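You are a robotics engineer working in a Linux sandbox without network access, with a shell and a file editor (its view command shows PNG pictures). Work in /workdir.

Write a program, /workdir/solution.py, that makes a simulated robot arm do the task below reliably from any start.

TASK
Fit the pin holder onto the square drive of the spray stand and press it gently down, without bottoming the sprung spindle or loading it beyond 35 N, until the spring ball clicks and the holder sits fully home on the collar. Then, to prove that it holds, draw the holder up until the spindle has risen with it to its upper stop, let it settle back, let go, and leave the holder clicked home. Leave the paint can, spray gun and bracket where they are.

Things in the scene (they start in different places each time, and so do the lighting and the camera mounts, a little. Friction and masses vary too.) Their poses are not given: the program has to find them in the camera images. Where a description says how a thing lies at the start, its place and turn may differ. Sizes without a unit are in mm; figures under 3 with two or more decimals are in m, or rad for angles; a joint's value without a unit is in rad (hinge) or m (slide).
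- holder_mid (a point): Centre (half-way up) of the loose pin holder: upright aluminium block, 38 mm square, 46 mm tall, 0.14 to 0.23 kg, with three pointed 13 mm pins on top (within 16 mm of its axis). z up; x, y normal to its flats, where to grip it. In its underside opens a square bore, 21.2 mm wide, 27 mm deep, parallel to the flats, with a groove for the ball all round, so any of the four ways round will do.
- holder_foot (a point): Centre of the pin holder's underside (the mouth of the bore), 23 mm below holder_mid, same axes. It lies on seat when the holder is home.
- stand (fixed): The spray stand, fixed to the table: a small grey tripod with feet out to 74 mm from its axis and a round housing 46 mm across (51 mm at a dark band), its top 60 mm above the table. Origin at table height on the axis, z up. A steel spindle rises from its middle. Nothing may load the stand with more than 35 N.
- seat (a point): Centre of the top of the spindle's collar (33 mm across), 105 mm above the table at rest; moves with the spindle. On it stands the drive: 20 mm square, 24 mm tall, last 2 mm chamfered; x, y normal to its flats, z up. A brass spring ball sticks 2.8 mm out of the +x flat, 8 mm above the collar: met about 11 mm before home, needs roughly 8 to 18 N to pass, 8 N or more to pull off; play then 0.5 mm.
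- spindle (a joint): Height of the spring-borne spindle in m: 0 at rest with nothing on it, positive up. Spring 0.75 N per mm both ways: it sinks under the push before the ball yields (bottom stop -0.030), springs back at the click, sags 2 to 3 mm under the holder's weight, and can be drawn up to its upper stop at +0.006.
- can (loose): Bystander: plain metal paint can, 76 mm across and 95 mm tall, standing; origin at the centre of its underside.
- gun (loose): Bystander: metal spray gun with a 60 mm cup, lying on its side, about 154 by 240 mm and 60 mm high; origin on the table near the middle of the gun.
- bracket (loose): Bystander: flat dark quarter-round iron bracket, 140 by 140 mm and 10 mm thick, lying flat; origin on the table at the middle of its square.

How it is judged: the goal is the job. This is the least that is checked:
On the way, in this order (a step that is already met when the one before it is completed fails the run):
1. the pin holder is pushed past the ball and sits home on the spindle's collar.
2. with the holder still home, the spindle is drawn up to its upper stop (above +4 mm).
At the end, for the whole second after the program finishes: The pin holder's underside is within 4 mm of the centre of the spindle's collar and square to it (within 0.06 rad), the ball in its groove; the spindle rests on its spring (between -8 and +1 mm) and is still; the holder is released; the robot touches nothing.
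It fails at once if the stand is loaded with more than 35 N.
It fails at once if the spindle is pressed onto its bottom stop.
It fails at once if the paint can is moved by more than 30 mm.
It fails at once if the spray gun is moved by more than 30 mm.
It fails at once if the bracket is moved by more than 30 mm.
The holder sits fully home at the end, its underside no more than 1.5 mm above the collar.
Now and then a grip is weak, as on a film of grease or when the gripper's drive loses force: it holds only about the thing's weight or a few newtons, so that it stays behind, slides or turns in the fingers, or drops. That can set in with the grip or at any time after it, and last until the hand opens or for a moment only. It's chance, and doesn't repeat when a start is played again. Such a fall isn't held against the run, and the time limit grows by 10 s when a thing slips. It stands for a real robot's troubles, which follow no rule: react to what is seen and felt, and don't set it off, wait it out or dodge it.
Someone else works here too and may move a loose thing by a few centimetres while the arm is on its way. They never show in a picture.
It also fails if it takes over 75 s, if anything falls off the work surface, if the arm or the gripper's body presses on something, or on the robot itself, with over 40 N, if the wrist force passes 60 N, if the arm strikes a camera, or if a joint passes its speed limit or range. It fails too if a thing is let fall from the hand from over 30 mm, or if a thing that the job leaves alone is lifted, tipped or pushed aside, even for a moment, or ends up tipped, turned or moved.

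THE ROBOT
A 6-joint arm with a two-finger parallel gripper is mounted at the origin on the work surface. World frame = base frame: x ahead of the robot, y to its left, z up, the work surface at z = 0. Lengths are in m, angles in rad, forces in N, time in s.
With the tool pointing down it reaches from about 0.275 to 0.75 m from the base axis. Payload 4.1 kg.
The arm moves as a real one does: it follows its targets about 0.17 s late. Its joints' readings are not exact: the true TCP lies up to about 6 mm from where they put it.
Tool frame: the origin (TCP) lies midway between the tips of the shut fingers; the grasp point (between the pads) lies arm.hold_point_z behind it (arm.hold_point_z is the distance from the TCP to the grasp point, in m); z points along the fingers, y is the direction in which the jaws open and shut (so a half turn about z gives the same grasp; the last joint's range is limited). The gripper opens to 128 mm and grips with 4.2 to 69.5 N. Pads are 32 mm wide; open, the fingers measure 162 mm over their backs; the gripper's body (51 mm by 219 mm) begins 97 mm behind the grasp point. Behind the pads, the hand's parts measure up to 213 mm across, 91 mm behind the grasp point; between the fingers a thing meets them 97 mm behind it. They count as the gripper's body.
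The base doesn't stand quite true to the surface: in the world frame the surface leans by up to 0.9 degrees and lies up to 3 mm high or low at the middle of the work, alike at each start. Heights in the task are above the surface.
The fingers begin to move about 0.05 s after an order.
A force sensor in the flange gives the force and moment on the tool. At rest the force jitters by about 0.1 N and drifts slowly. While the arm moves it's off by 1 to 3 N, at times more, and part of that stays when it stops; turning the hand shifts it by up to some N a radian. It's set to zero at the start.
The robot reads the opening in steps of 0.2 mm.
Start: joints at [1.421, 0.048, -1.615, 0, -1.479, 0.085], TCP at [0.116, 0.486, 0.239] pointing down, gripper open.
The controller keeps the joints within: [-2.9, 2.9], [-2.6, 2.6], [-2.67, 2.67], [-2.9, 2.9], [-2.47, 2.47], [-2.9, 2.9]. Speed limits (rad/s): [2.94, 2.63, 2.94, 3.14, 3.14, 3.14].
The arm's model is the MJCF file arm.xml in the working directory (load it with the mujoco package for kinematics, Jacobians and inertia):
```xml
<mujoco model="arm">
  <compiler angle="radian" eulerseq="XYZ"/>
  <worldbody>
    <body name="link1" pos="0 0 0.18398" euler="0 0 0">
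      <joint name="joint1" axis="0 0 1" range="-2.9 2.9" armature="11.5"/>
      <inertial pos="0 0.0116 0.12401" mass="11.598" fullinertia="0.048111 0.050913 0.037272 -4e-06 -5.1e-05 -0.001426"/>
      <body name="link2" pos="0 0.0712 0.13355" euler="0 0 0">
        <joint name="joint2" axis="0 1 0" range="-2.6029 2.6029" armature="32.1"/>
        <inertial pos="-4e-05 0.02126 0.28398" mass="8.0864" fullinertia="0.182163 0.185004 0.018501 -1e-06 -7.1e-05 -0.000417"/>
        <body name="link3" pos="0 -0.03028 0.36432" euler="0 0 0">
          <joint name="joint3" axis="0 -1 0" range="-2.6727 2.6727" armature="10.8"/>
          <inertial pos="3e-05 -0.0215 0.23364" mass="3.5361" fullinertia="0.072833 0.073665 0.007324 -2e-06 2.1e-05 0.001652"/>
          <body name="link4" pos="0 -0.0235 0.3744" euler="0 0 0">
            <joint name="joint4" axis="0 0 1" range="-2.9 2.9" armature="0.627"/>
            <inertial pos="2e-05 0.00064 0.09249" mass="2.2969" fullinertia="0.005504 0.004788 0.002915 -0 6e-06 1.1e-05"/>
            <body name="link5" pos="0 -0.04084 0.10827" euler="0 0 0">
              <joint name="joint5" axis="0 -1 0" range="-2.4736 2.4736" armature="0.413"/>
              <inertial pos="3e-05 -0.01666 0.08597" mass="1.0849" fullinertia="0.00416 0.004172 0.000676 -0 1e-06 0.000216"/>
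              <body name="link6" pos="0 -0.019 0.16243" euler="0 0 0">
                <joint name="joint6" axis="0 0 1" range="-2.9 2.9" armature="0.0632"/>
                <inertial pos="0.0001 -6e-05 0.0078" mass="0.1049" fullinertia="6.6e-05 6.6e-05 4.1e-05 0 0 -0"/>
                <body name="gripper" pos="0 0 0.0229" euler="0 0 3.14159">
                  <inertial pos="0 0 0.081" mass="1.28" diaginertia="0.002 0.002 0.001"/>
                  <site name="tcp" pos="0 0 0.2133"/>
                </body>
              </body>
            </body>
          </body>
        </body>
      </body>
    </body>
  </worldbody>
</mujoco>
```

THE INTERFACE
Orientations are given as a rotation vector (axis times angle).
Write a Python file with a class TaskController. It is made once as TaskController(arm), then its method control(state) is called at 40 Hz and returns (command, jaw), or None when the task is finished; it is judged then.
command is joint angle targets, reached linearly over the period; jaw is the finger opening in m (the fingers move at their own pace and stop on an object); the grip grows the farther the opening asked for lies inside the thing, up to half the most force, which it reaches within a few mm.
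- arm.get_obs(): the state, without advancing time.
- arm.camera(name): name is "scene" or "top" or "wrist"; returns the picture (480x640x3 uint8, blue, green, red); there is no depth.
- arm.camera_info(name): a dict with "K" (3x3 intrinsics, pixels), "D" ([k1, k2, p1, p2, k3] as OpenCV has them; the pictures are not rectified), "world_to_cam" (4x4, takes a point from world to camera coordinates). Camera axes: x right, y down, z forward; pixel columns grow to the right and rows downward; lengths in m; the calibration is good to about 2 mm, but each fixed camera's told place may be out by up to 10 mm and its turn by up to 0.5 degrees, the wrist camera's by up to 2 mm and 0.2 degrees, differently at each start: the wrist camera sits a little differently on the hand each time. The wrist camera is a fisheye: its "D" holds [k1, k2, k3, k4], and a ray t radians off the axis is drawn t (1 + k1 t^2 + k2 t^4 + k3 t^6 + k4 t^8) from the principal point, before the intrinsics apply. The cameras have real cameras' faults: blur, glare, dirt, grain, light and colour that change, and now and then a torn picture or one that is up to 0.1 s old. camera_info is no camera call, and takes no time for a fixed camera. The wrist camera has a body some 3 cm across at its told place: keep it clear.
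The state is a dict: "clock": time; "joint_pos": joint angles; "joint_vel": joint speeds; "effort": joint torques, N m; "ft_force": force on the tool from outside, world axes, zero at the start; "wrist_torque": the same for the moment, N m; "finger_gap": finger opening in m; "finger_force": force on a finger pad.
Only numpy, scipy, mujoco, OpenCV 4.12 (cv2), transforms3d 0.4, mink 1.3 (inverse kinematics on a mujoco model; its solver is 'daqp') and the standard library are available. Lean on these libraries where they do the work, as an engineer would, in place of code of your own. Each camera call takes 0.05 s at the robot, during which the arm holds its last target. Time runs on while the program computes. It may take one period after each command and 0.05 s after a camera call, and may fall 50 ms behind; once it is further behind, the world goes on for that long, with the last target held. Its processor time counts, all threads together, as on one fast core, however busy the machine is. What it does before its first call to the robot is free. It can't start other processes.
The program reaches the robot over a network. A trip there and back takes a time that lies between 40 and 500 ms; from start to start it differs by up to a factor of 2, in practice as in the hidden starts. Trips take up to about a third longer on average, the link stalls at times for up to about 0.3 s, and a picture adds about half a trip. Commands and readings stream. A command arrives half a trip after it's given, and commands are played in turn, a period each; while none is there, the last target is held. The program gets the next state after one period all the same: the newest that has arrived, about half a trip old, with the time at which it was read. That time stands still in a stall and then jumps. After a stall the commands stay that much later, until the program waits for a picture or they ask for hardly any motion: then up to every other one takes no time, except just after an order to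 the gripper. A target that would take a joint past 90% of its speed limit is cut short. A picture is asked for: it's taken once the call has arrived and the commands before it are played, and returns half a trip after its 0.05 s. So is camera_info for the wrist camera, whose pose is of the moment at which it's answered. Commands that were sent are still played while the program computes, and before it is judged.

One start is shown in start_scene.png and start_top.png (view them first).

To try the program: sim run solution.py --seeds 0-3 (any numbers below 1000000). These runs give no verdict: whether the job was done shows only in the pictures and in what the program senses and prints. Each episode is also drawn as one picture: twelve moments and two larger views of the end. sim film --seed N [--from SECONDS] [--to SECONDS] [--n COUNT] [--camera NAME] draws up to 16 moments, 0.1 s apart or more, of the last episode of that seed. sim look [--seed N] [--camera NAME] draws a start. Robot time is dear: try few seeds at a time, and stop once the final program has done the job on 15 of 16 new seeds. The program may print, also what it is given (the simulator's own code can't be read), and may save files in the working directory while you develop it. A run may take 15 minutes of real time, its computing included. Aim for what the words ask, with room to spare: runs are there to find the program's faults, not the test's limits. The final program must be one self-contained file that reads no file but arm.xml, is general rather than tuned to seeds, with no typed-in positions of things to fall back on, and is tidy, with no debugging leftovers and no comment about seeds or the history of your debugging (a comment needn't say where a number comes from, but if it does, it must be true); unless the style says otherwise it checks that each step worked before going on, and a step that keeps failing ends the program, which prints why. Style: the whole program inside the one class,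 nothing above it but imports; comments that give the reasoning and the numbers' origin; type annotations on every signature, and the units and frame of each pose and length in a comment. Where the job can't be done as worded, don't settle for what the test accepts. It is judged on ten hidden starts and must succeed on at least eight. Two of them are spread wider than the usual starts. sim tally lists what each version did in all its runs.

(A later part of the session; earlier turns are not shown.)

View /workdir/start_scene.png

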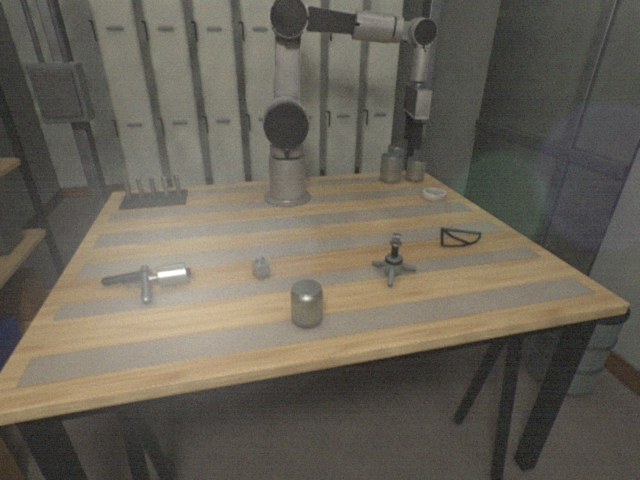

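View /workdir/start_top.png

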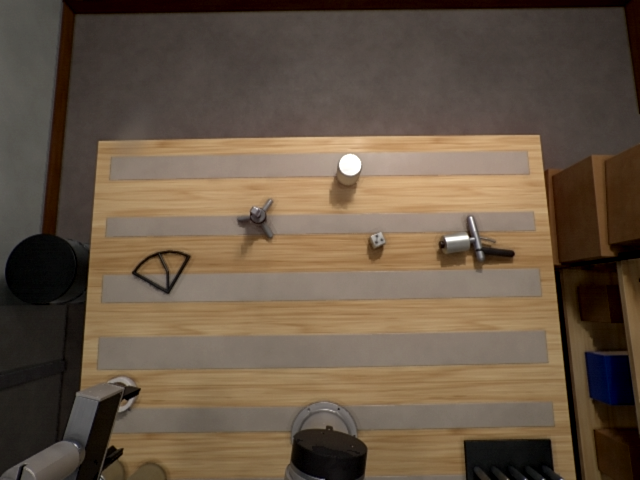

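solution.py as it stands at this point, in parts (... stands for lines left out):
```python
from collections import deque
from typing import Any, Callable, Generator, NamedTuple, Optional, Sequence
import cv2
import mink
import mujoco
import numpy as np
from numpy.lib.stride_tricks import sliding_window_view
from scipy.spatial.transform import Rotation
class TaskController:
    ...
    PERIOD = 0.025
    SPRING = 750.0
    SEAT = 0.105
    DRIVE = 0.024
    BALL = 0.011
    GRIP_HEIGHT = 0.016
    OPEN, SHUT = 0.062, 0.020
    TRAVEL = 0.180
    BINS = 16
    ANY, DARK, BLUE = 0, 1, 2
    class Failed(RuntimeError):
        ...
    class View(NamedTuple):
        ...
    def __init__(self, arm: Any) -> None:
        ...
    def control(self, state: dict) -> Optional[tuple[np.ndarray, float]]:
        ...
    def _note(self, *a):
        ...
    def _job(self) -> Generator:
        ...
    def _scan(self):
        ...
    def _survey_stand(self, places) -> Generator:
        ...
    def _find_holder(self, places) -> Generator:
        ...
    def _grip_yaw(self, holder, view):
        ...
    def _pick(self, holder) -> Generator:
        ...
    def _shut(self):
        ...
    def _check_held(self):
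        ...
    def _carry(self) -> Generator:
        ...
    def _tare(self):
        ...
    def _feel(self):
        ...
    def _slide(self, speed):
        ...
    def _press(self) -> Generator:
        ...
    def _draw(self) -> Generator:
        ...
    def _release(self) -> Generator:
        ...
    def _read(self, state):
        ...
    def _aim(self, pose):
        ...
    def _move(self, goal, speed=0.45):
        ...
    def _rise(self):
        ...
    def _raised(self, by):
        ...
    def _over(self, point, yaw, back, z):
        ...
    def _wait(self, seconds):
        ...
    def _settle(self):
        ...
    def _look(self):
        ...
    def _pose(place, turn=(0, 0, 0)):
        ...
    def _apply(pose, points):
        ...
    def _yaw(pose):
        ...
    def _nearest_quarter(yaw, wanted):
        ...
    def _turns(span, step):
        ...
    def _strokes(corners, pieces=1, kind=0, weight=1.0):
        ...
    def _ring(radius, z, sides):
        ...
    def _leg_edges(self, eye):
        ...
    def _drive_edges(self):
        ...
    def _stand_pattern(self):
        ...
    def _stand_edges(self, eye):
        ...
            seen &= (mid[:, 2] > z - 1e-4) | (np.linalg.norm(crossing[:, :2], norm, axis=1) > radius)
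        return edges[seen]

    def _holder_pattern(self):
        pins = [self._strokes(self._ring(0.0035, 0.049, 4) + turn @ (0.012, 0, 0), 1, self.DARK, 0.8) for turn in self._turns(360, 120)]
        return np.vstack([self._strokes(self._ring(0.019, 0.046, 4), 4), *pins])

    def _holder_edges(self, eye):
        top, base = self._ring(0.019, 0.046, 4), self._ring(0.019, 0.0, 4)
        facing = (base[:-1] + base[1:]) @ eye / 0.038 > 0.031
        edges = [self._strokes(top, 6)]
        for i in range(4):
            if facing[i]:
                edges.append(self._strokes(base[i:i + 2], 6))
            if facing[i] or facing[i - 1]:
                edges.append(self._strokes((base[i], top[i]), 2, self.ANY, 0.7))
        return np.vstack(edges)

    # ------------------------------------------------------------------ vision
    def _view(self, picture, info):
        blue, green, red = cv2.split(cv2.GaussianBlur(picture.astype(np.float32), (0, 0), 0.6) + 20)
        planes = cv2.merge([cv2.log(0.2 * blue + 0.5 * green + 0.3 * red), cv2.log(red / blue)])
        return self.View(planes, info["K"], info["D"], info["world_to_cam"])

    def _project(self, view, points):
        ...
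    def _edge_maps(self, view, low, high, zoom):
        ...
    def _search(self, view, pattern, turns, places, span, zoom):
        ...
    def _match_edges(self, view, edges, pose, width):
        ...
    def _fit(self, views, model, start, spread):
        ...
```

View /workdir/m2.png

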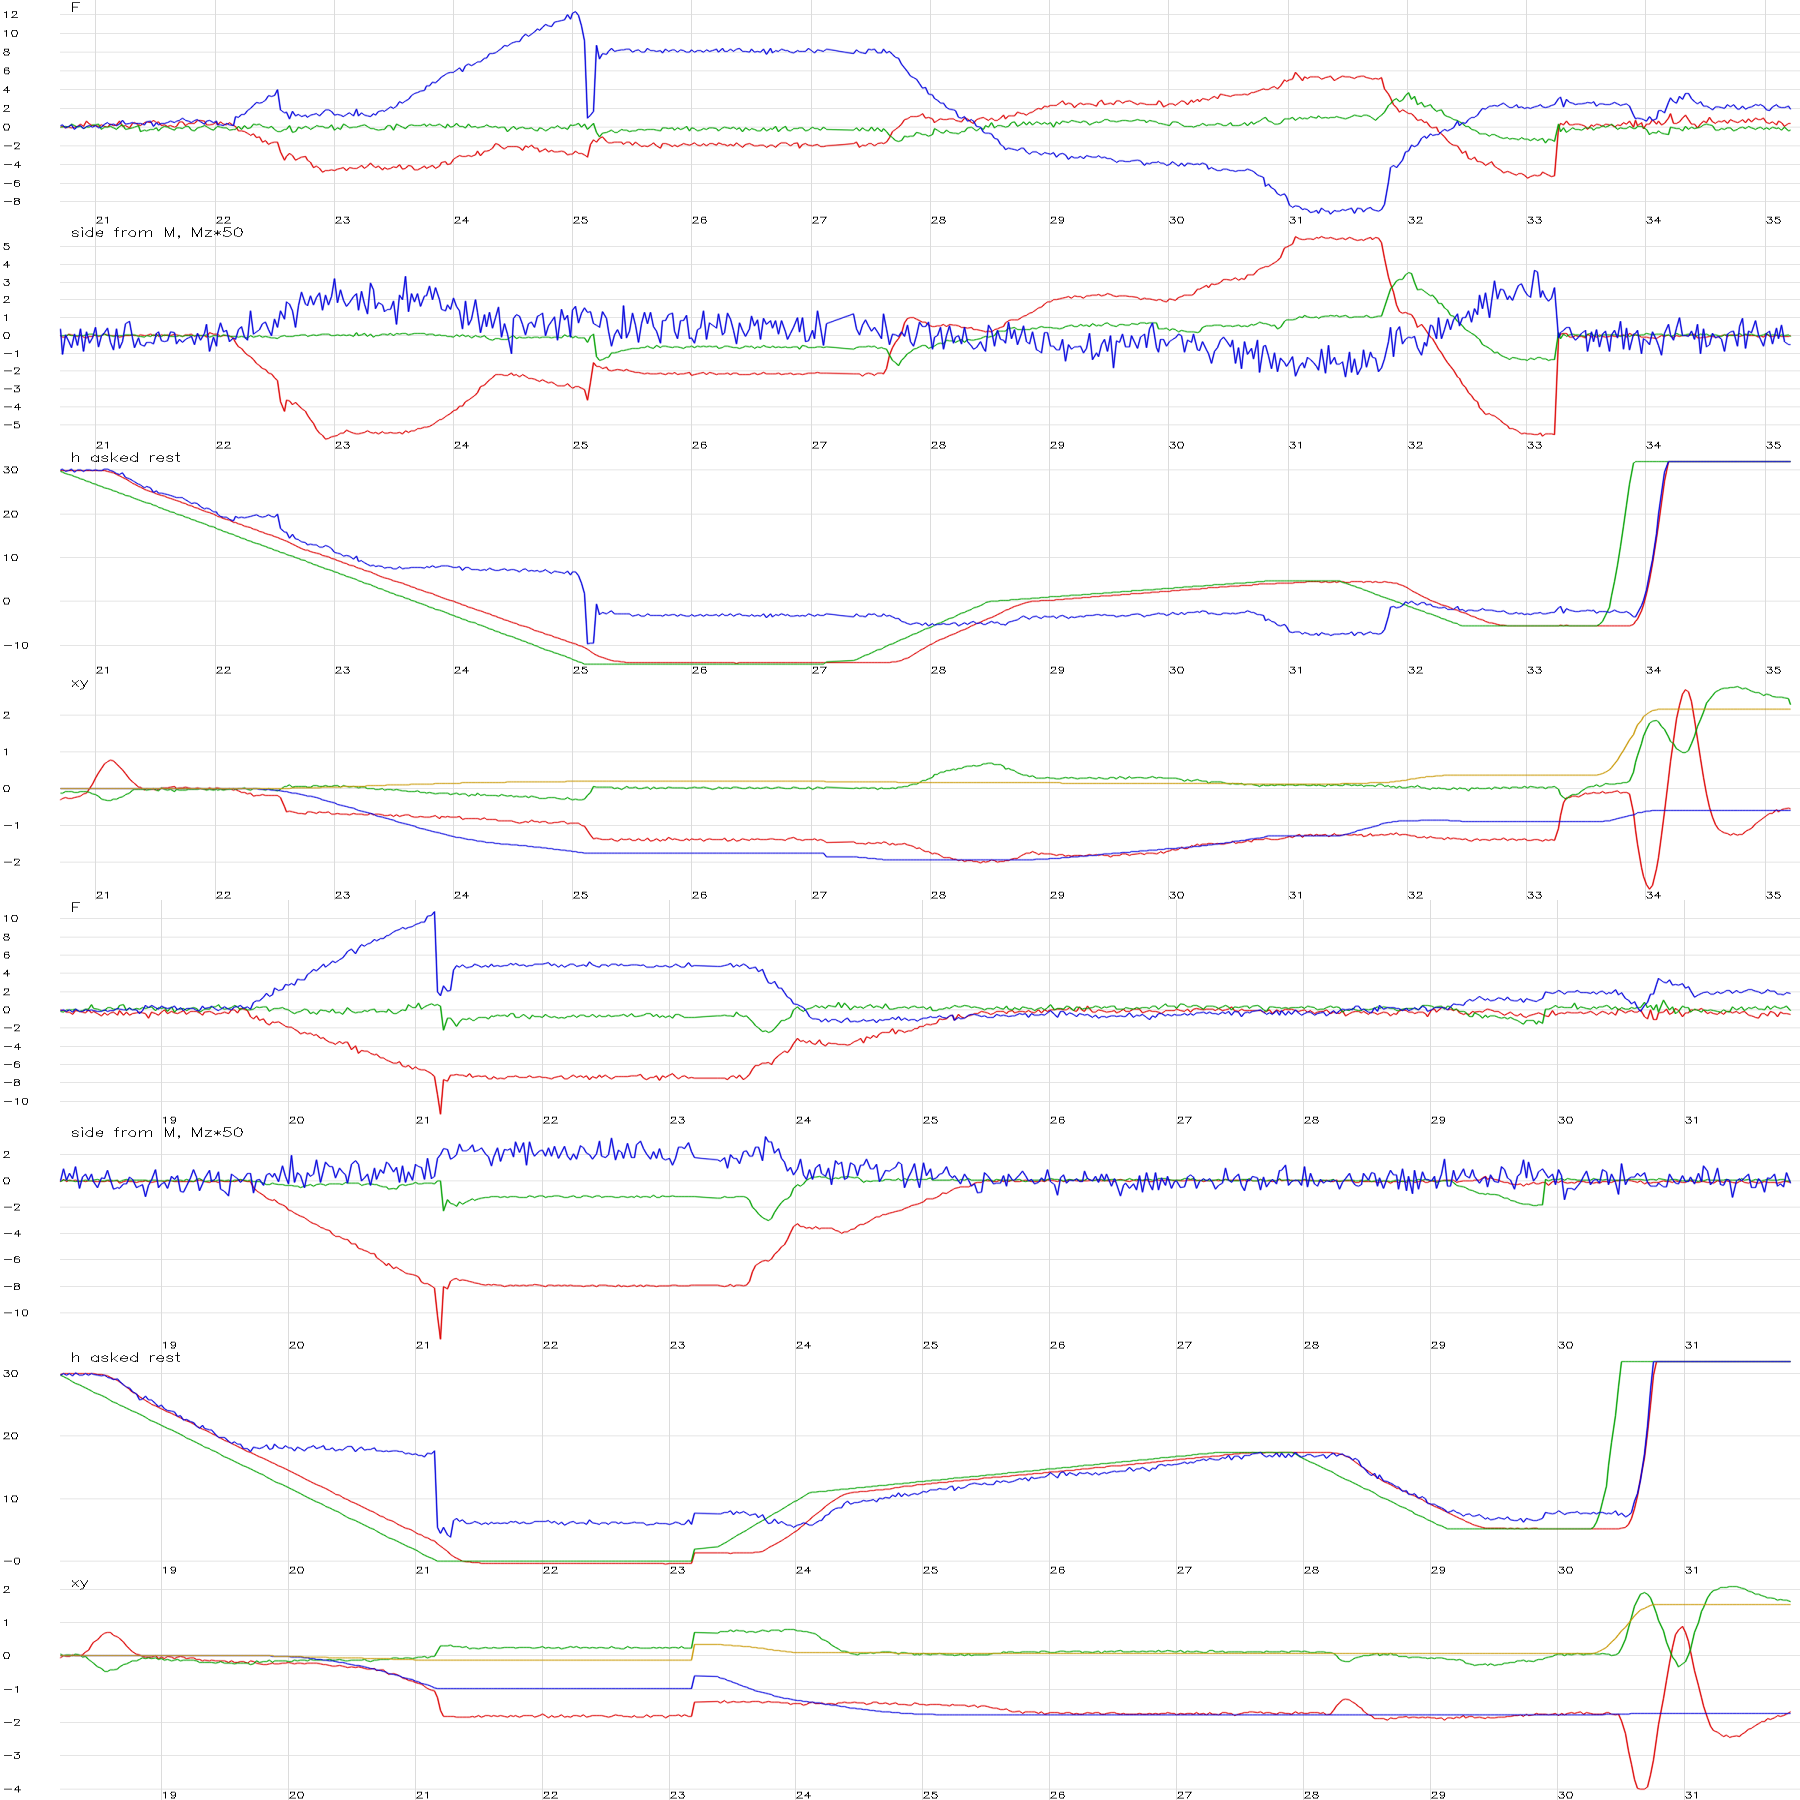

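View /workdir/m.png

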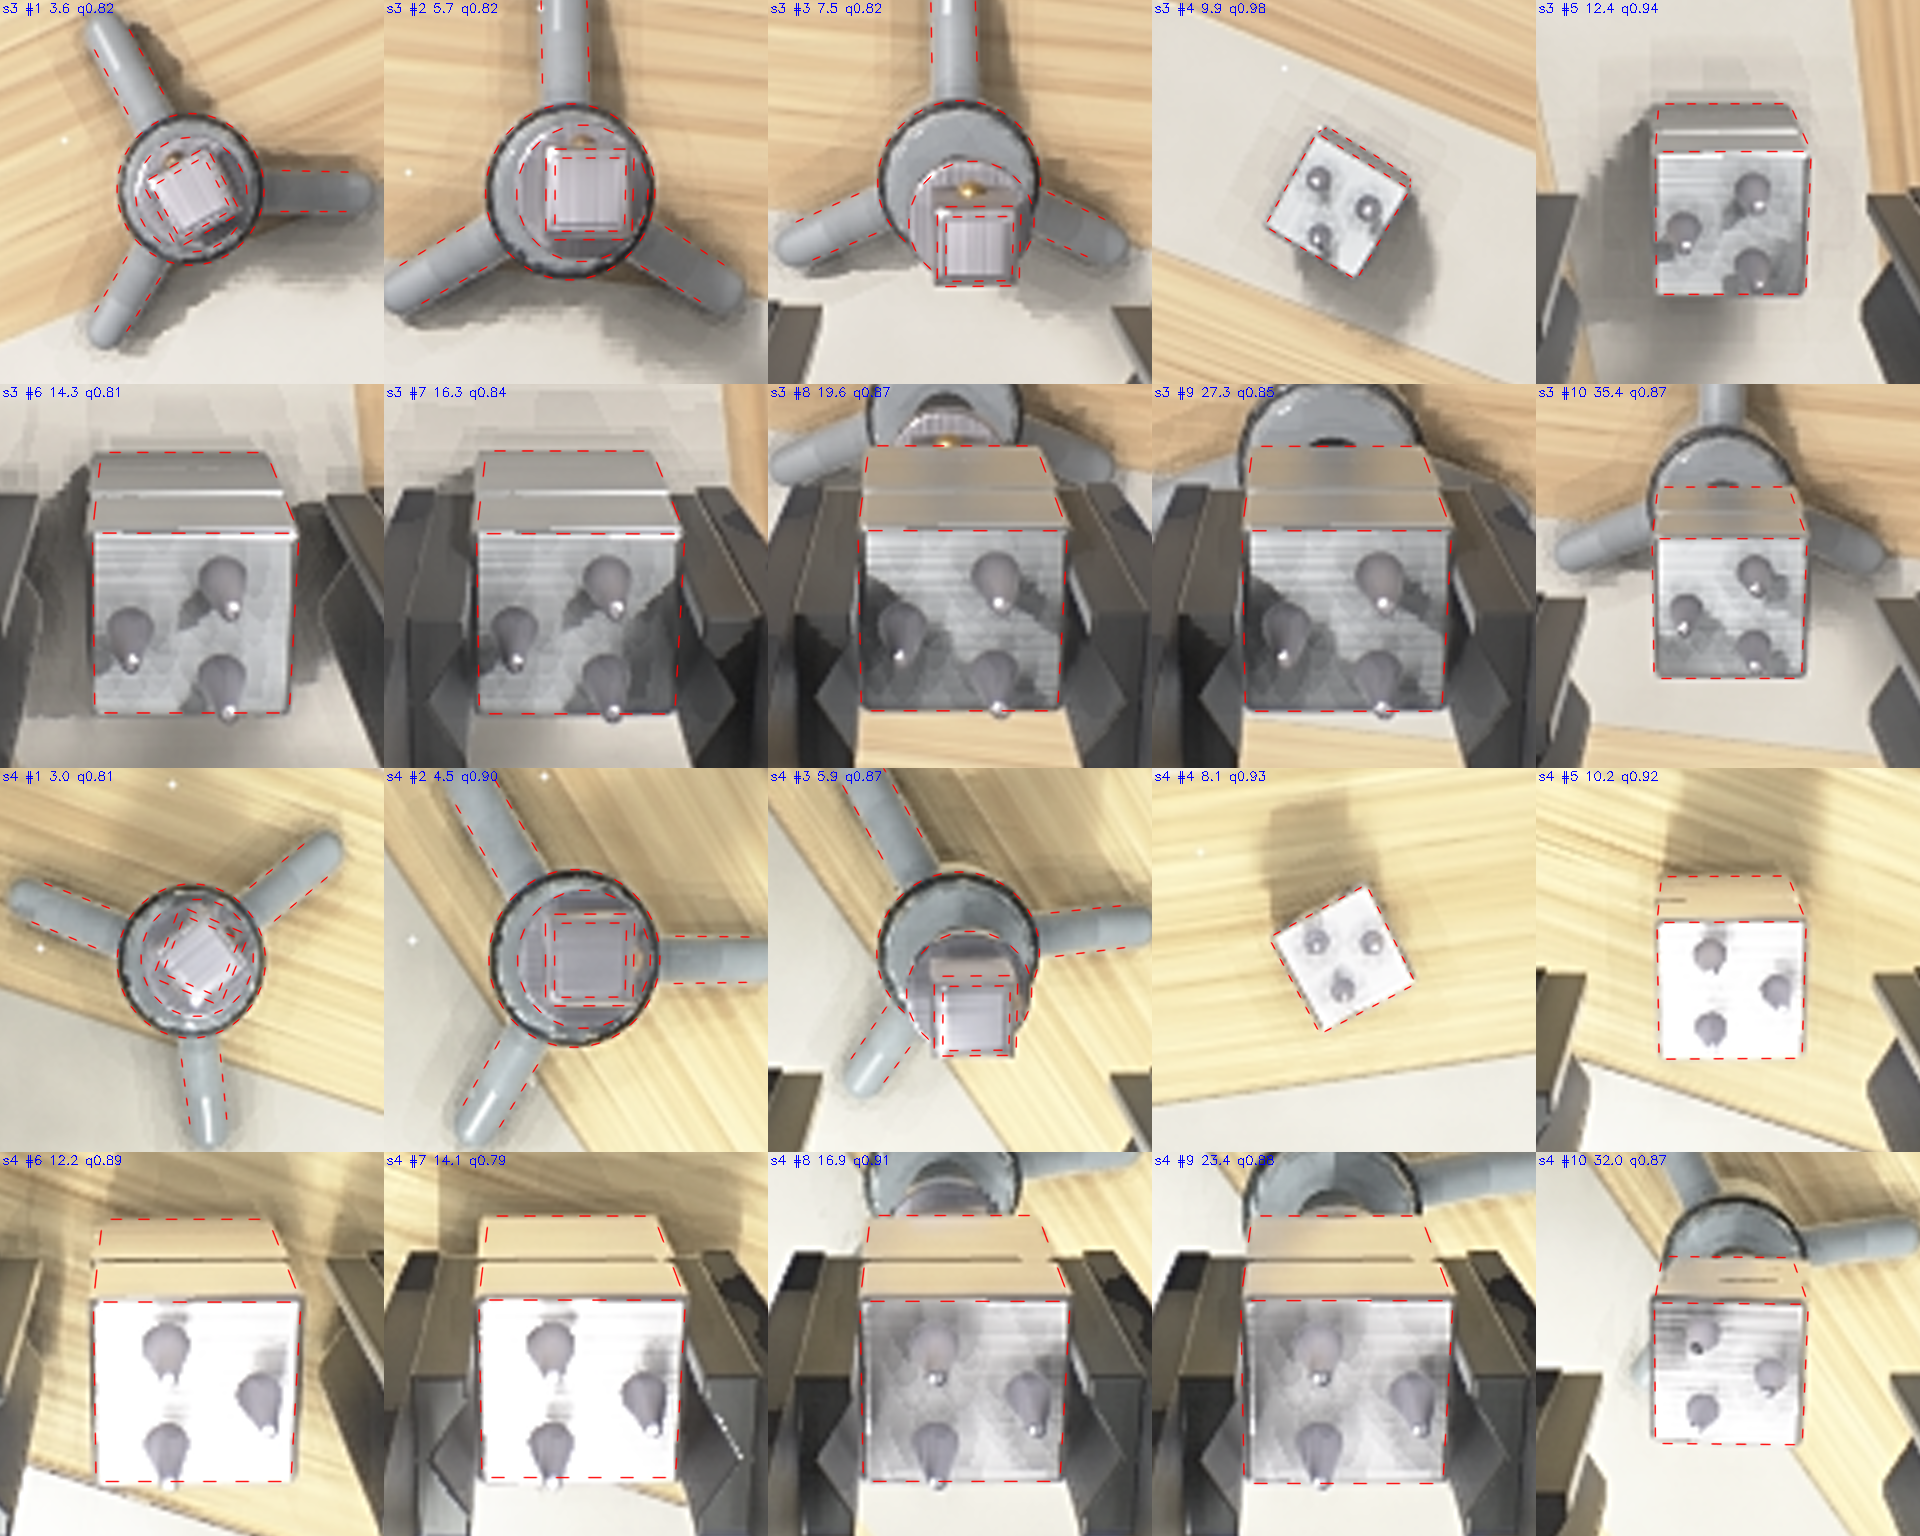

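```bash
cd /workdir; python -c "
import pickle,cv2,numpy as np
o=[]
for s,i in ((3,6),(3,8),(4,6),(4,8)):
    P=pickle.load(open(f'd/s{s}.pkl','rb'))[1]; o.append(cv2.resize(P[i][1][238:322,298:368],None,fx=9,fy=9,interpolation=cv2.INTER_LANCZOS4))
for k,i in ((1,6),(2,6)):
    D=pickle.load(open(f'd/w{k}.pkl','rb'))[0]; o.append(cv2.resize(D[i][1][238:322,308:378],None,fx=9,fy=9,interpolation=cv2.INTER_LANCZOS4))
cv2.imwrite('m.png',np.vstack([np.hstack(o[:3]),np.hstack(o[3:])]))"
```

View /workdir/m.png

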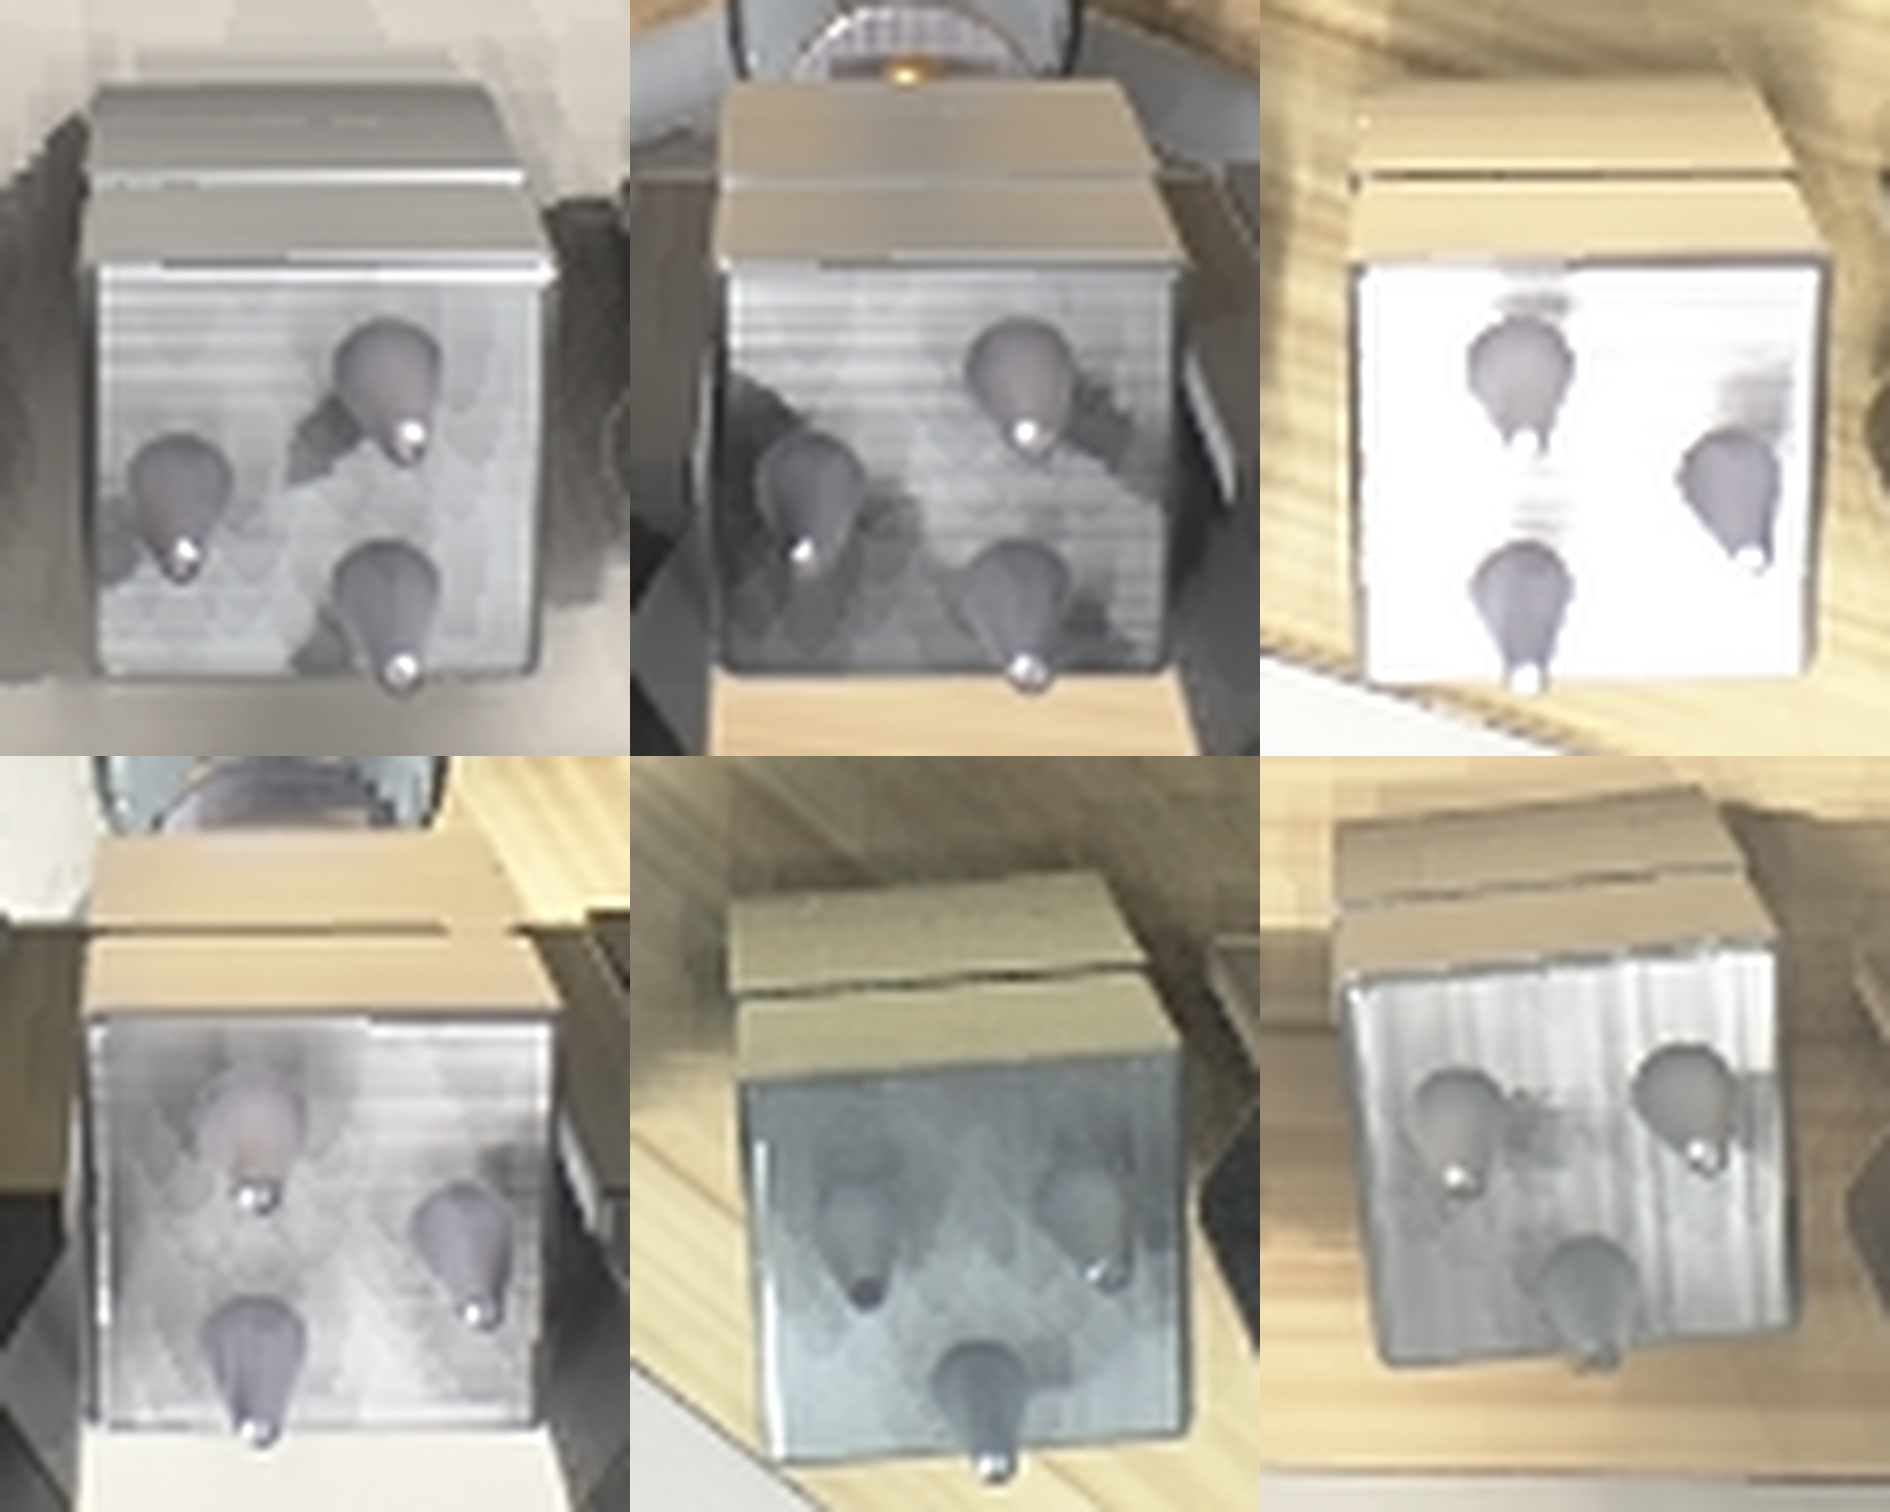

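```bash
cd /workdir; python - <<'E'
s=open('solution.py').read()
a=s.index("    def _holder_edges");b=s.index("    # ------------------------------------------------------------------ vision")
s=s[:a]+'''    def _holder_edges(self, eye):
        top, base = self._ring(0.019, 0.045, 4), self._ring(0.019, 0.0005, 4)
        facing = (base[:-1] + base[1:])[:, :2] @ eye[:2] / 0.038 > 0.031
        edges = [self._strokes(self._ring(self.HW, self.HZ, 4), 6)]
        for i in range(4):
            if facing[i]:
                edges.append(self._strokes(base[i:i + 2], 6))
            if facing[i] or facing[i - 1]:
                edges.append(self._strokes((base[i] * (0.985, 0.985, 1), top[i] * (0.985, 0.985, 1)), 3))
        return np.vstack(edges)
    HW, HZ = 0.0184, 0.0454

'''+s[b:]
open('solution.py','w').write(s)
E
cat > off.py <<'E'
import pickle,numpy as np,importlib,solution
from scipy.spatial.transform import Rotation
np.set_printoptions(precision=2,suppress=True,linewidth=170)
c=object.__new__(solution.TaskController)
def show(T): return np.r_[T[:3,3]*1000,np.degrees(Rotation.from_matrix(T[:3,:3]).as_euler('ZYX'))].round(1)
def load(s):
    L,P,F,N,h2c=pickle.load(open(f'd/s{s}.pkl','rb'));return L,P,F,N,h2c,[c._view(p[1],p[2]) for p in P]
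E
cat > t6.py <<'E'
from off import *
for hw in (.019,.0186,.0183,.018):
  c.HW=hw;c.HZ=.045+(.019-hw);print(hw)
  for s in (3,4):
    L,P,F,N,h2c,W=load(s);F={f[0]:f for f in F}
    print(' table',[show(c._fit([W[i] for i in ids],c._holder_edges,F[ids[-1]][3],(.01,.01,.01,.005,.005,.05))[0])[2] for ids in ([4],[5],[6],[5,6],[4,5,6])], 'hand z',P[6][3][2,3])
    for ids in ([7],[8],[9],[7,8]):
        T,q=c._fit([W[i]._replace(to_cam=h2c) for i in ids],c._holder_edges,c._pose((0,0,-.014)),(.005,.002,.005,.003,.02,.003));print('  ',ids,show(T),round(q,2))
E
python t6.py
```

```text
0.019
 table [np.float64(-18.5), np.float64(-2.5), np.float64(-3.0), np.float64(-2.9), np.float64(2.5)] hand z 0.010523075851582936
   [7] [  0.7  -0.3 -13.6   0.   -0.8   0. ] 0.71
   [8] [  1.9   1.  -10.5   0.   -1.7   0. ] 0.81
   [9] [  1.5   0.8 -11.6   0.   -2.6   0. ] 0.84
   [7, 8] [  1.8   0.8 -11.3   0.1  -2.7   0. ] 0.79
 table [np.float64(-18.9), np.float64(-12.2), np.float64(-6.4), np.float64(-6.2), np.float64(-6.9)] hand z 0.003898404352308843
   [7] [  1.3  -0.  -14.7   0.   -3.2  -0. ] 0.7
   [8] [ 2.9  1.  -8.6 -0.  -1.1  0. ] 0.9
   [9] [  2.1   0.8 -10.6   0.   -0.9   0. ] 0.86
   [7, 8] [ 2.7  1.  -9.9 -0.  -1.3  0. ] 0.85
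0.0186
 table [np.float64(-12.6), np.float64(-0.3), np.float64(-1.7), np.float64(-2.2), np.float64(3.8)] hand z 0.010523075851582936
   [7] [  1.4  -0.1 -11.6  -0.   -1.7   0. ] 0.81
   [8] [ 2.3  1.  -9.   0.  -1.   0. ] 0.86
   [9] [ 2.   0.9 -9.9  0.  -1.7 -0. ] 0.84
   [7, 8] [ 2.2  0.9 -9.5  0.1 -1.8 -0. ] 0.84
 table [np.float64(-13.0), np.float64(-8.1), np.float64(-7.2), np.float64(-6.2), np.float64(-5.1)] hand z 0.003898404352308843
   [7] [  2.    0.2 -12.1   0.   -2.3  -0. ] 0.74
   [8] [ 3.4  1.  -7.5 -0.1 -1.4 -0. ] 0.9
   [9] [ 2.2  0.5 -9.8  0.  -1.6  0. ] 0.92
   [7, 8] [ 3.1  0.8 -8.8  0.  -2.   0. ] 0.75
0.0183
 table [np.float64(-8.8), np.float64(1.6), np.float64(-1.3), np.float64(-0.7), np.float64(4.5)] hand z 0.010523075851582936
   [7] [  1.6   0.2 -10.7  -0.   -1.2   0. ] 0.83
   [8] [ 2.5  0.9 -8.6  0.  -1.3 -0. ] 0.92
   [9] [ 2.4  0.9 -8.6  0.  -1.1 -0. ] 0.89
   [7, 8] [ 2.5  0.8 -8.5  0.  -1.1 -0. ] 0.84
 table [np.float64(-8.6), np.float64(-6.0), np.float64(-5.7), np.float64(-5.5), np.float64(-5.1)] hand z 0.003898404352308843
   [7] [ 2.8  0.4 -9.4  0.  -1.5 -0. ] 0.9
   [8] [ 3.3  0.7 -7.6  0.  -1.3  0. ] 0.95
   [9] [ 2.5  0.5 -8.7  0.  -1.   0. ] 0.95
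   [7, 8] [ 3.   0.5 -8.6  0.  -1.5  0. ] 0.91
0.018
 table [np.float64(-5.4), np.float64(3.4), np.float64(-0.0), np.float64(0.4), np.float64(4.1)] hand z 0.010523075851582936
   [7] [ 2.1  0.4 -8.9  0.  -0.5  0. ] 0.91
   [8] [ 2.8  1.  -7.4  0.  -0.7 -0. ] 0.92
   [9] [ 2.7  1.  -7.4  0.  -0.5 -0. ] 0.89
   [7, 8] [ 2.6  0.7 -7.7  0.  -0.6  0. ] 0.88
 table [np.float64(-4.0), np.float64(-4.0), np.float64(-4.1), np.float64(-4.0), np.float64(-3.8)] hand z 0.003898404352308843
   [7] [ 3.3  0.5 -7.4  0.  -0.8 -0. ] 0.92
   [8] [ 3.5  0.6 -6.7  0.  -0.7  0. ] 0.92
   [9] [ 3.1  0.5 -7.1  0.  -0.5 -0. ] 0.95
   [7, 8] [ 3.5  0.6 -6.9  0.  -0.8  0. ] 0.91
```

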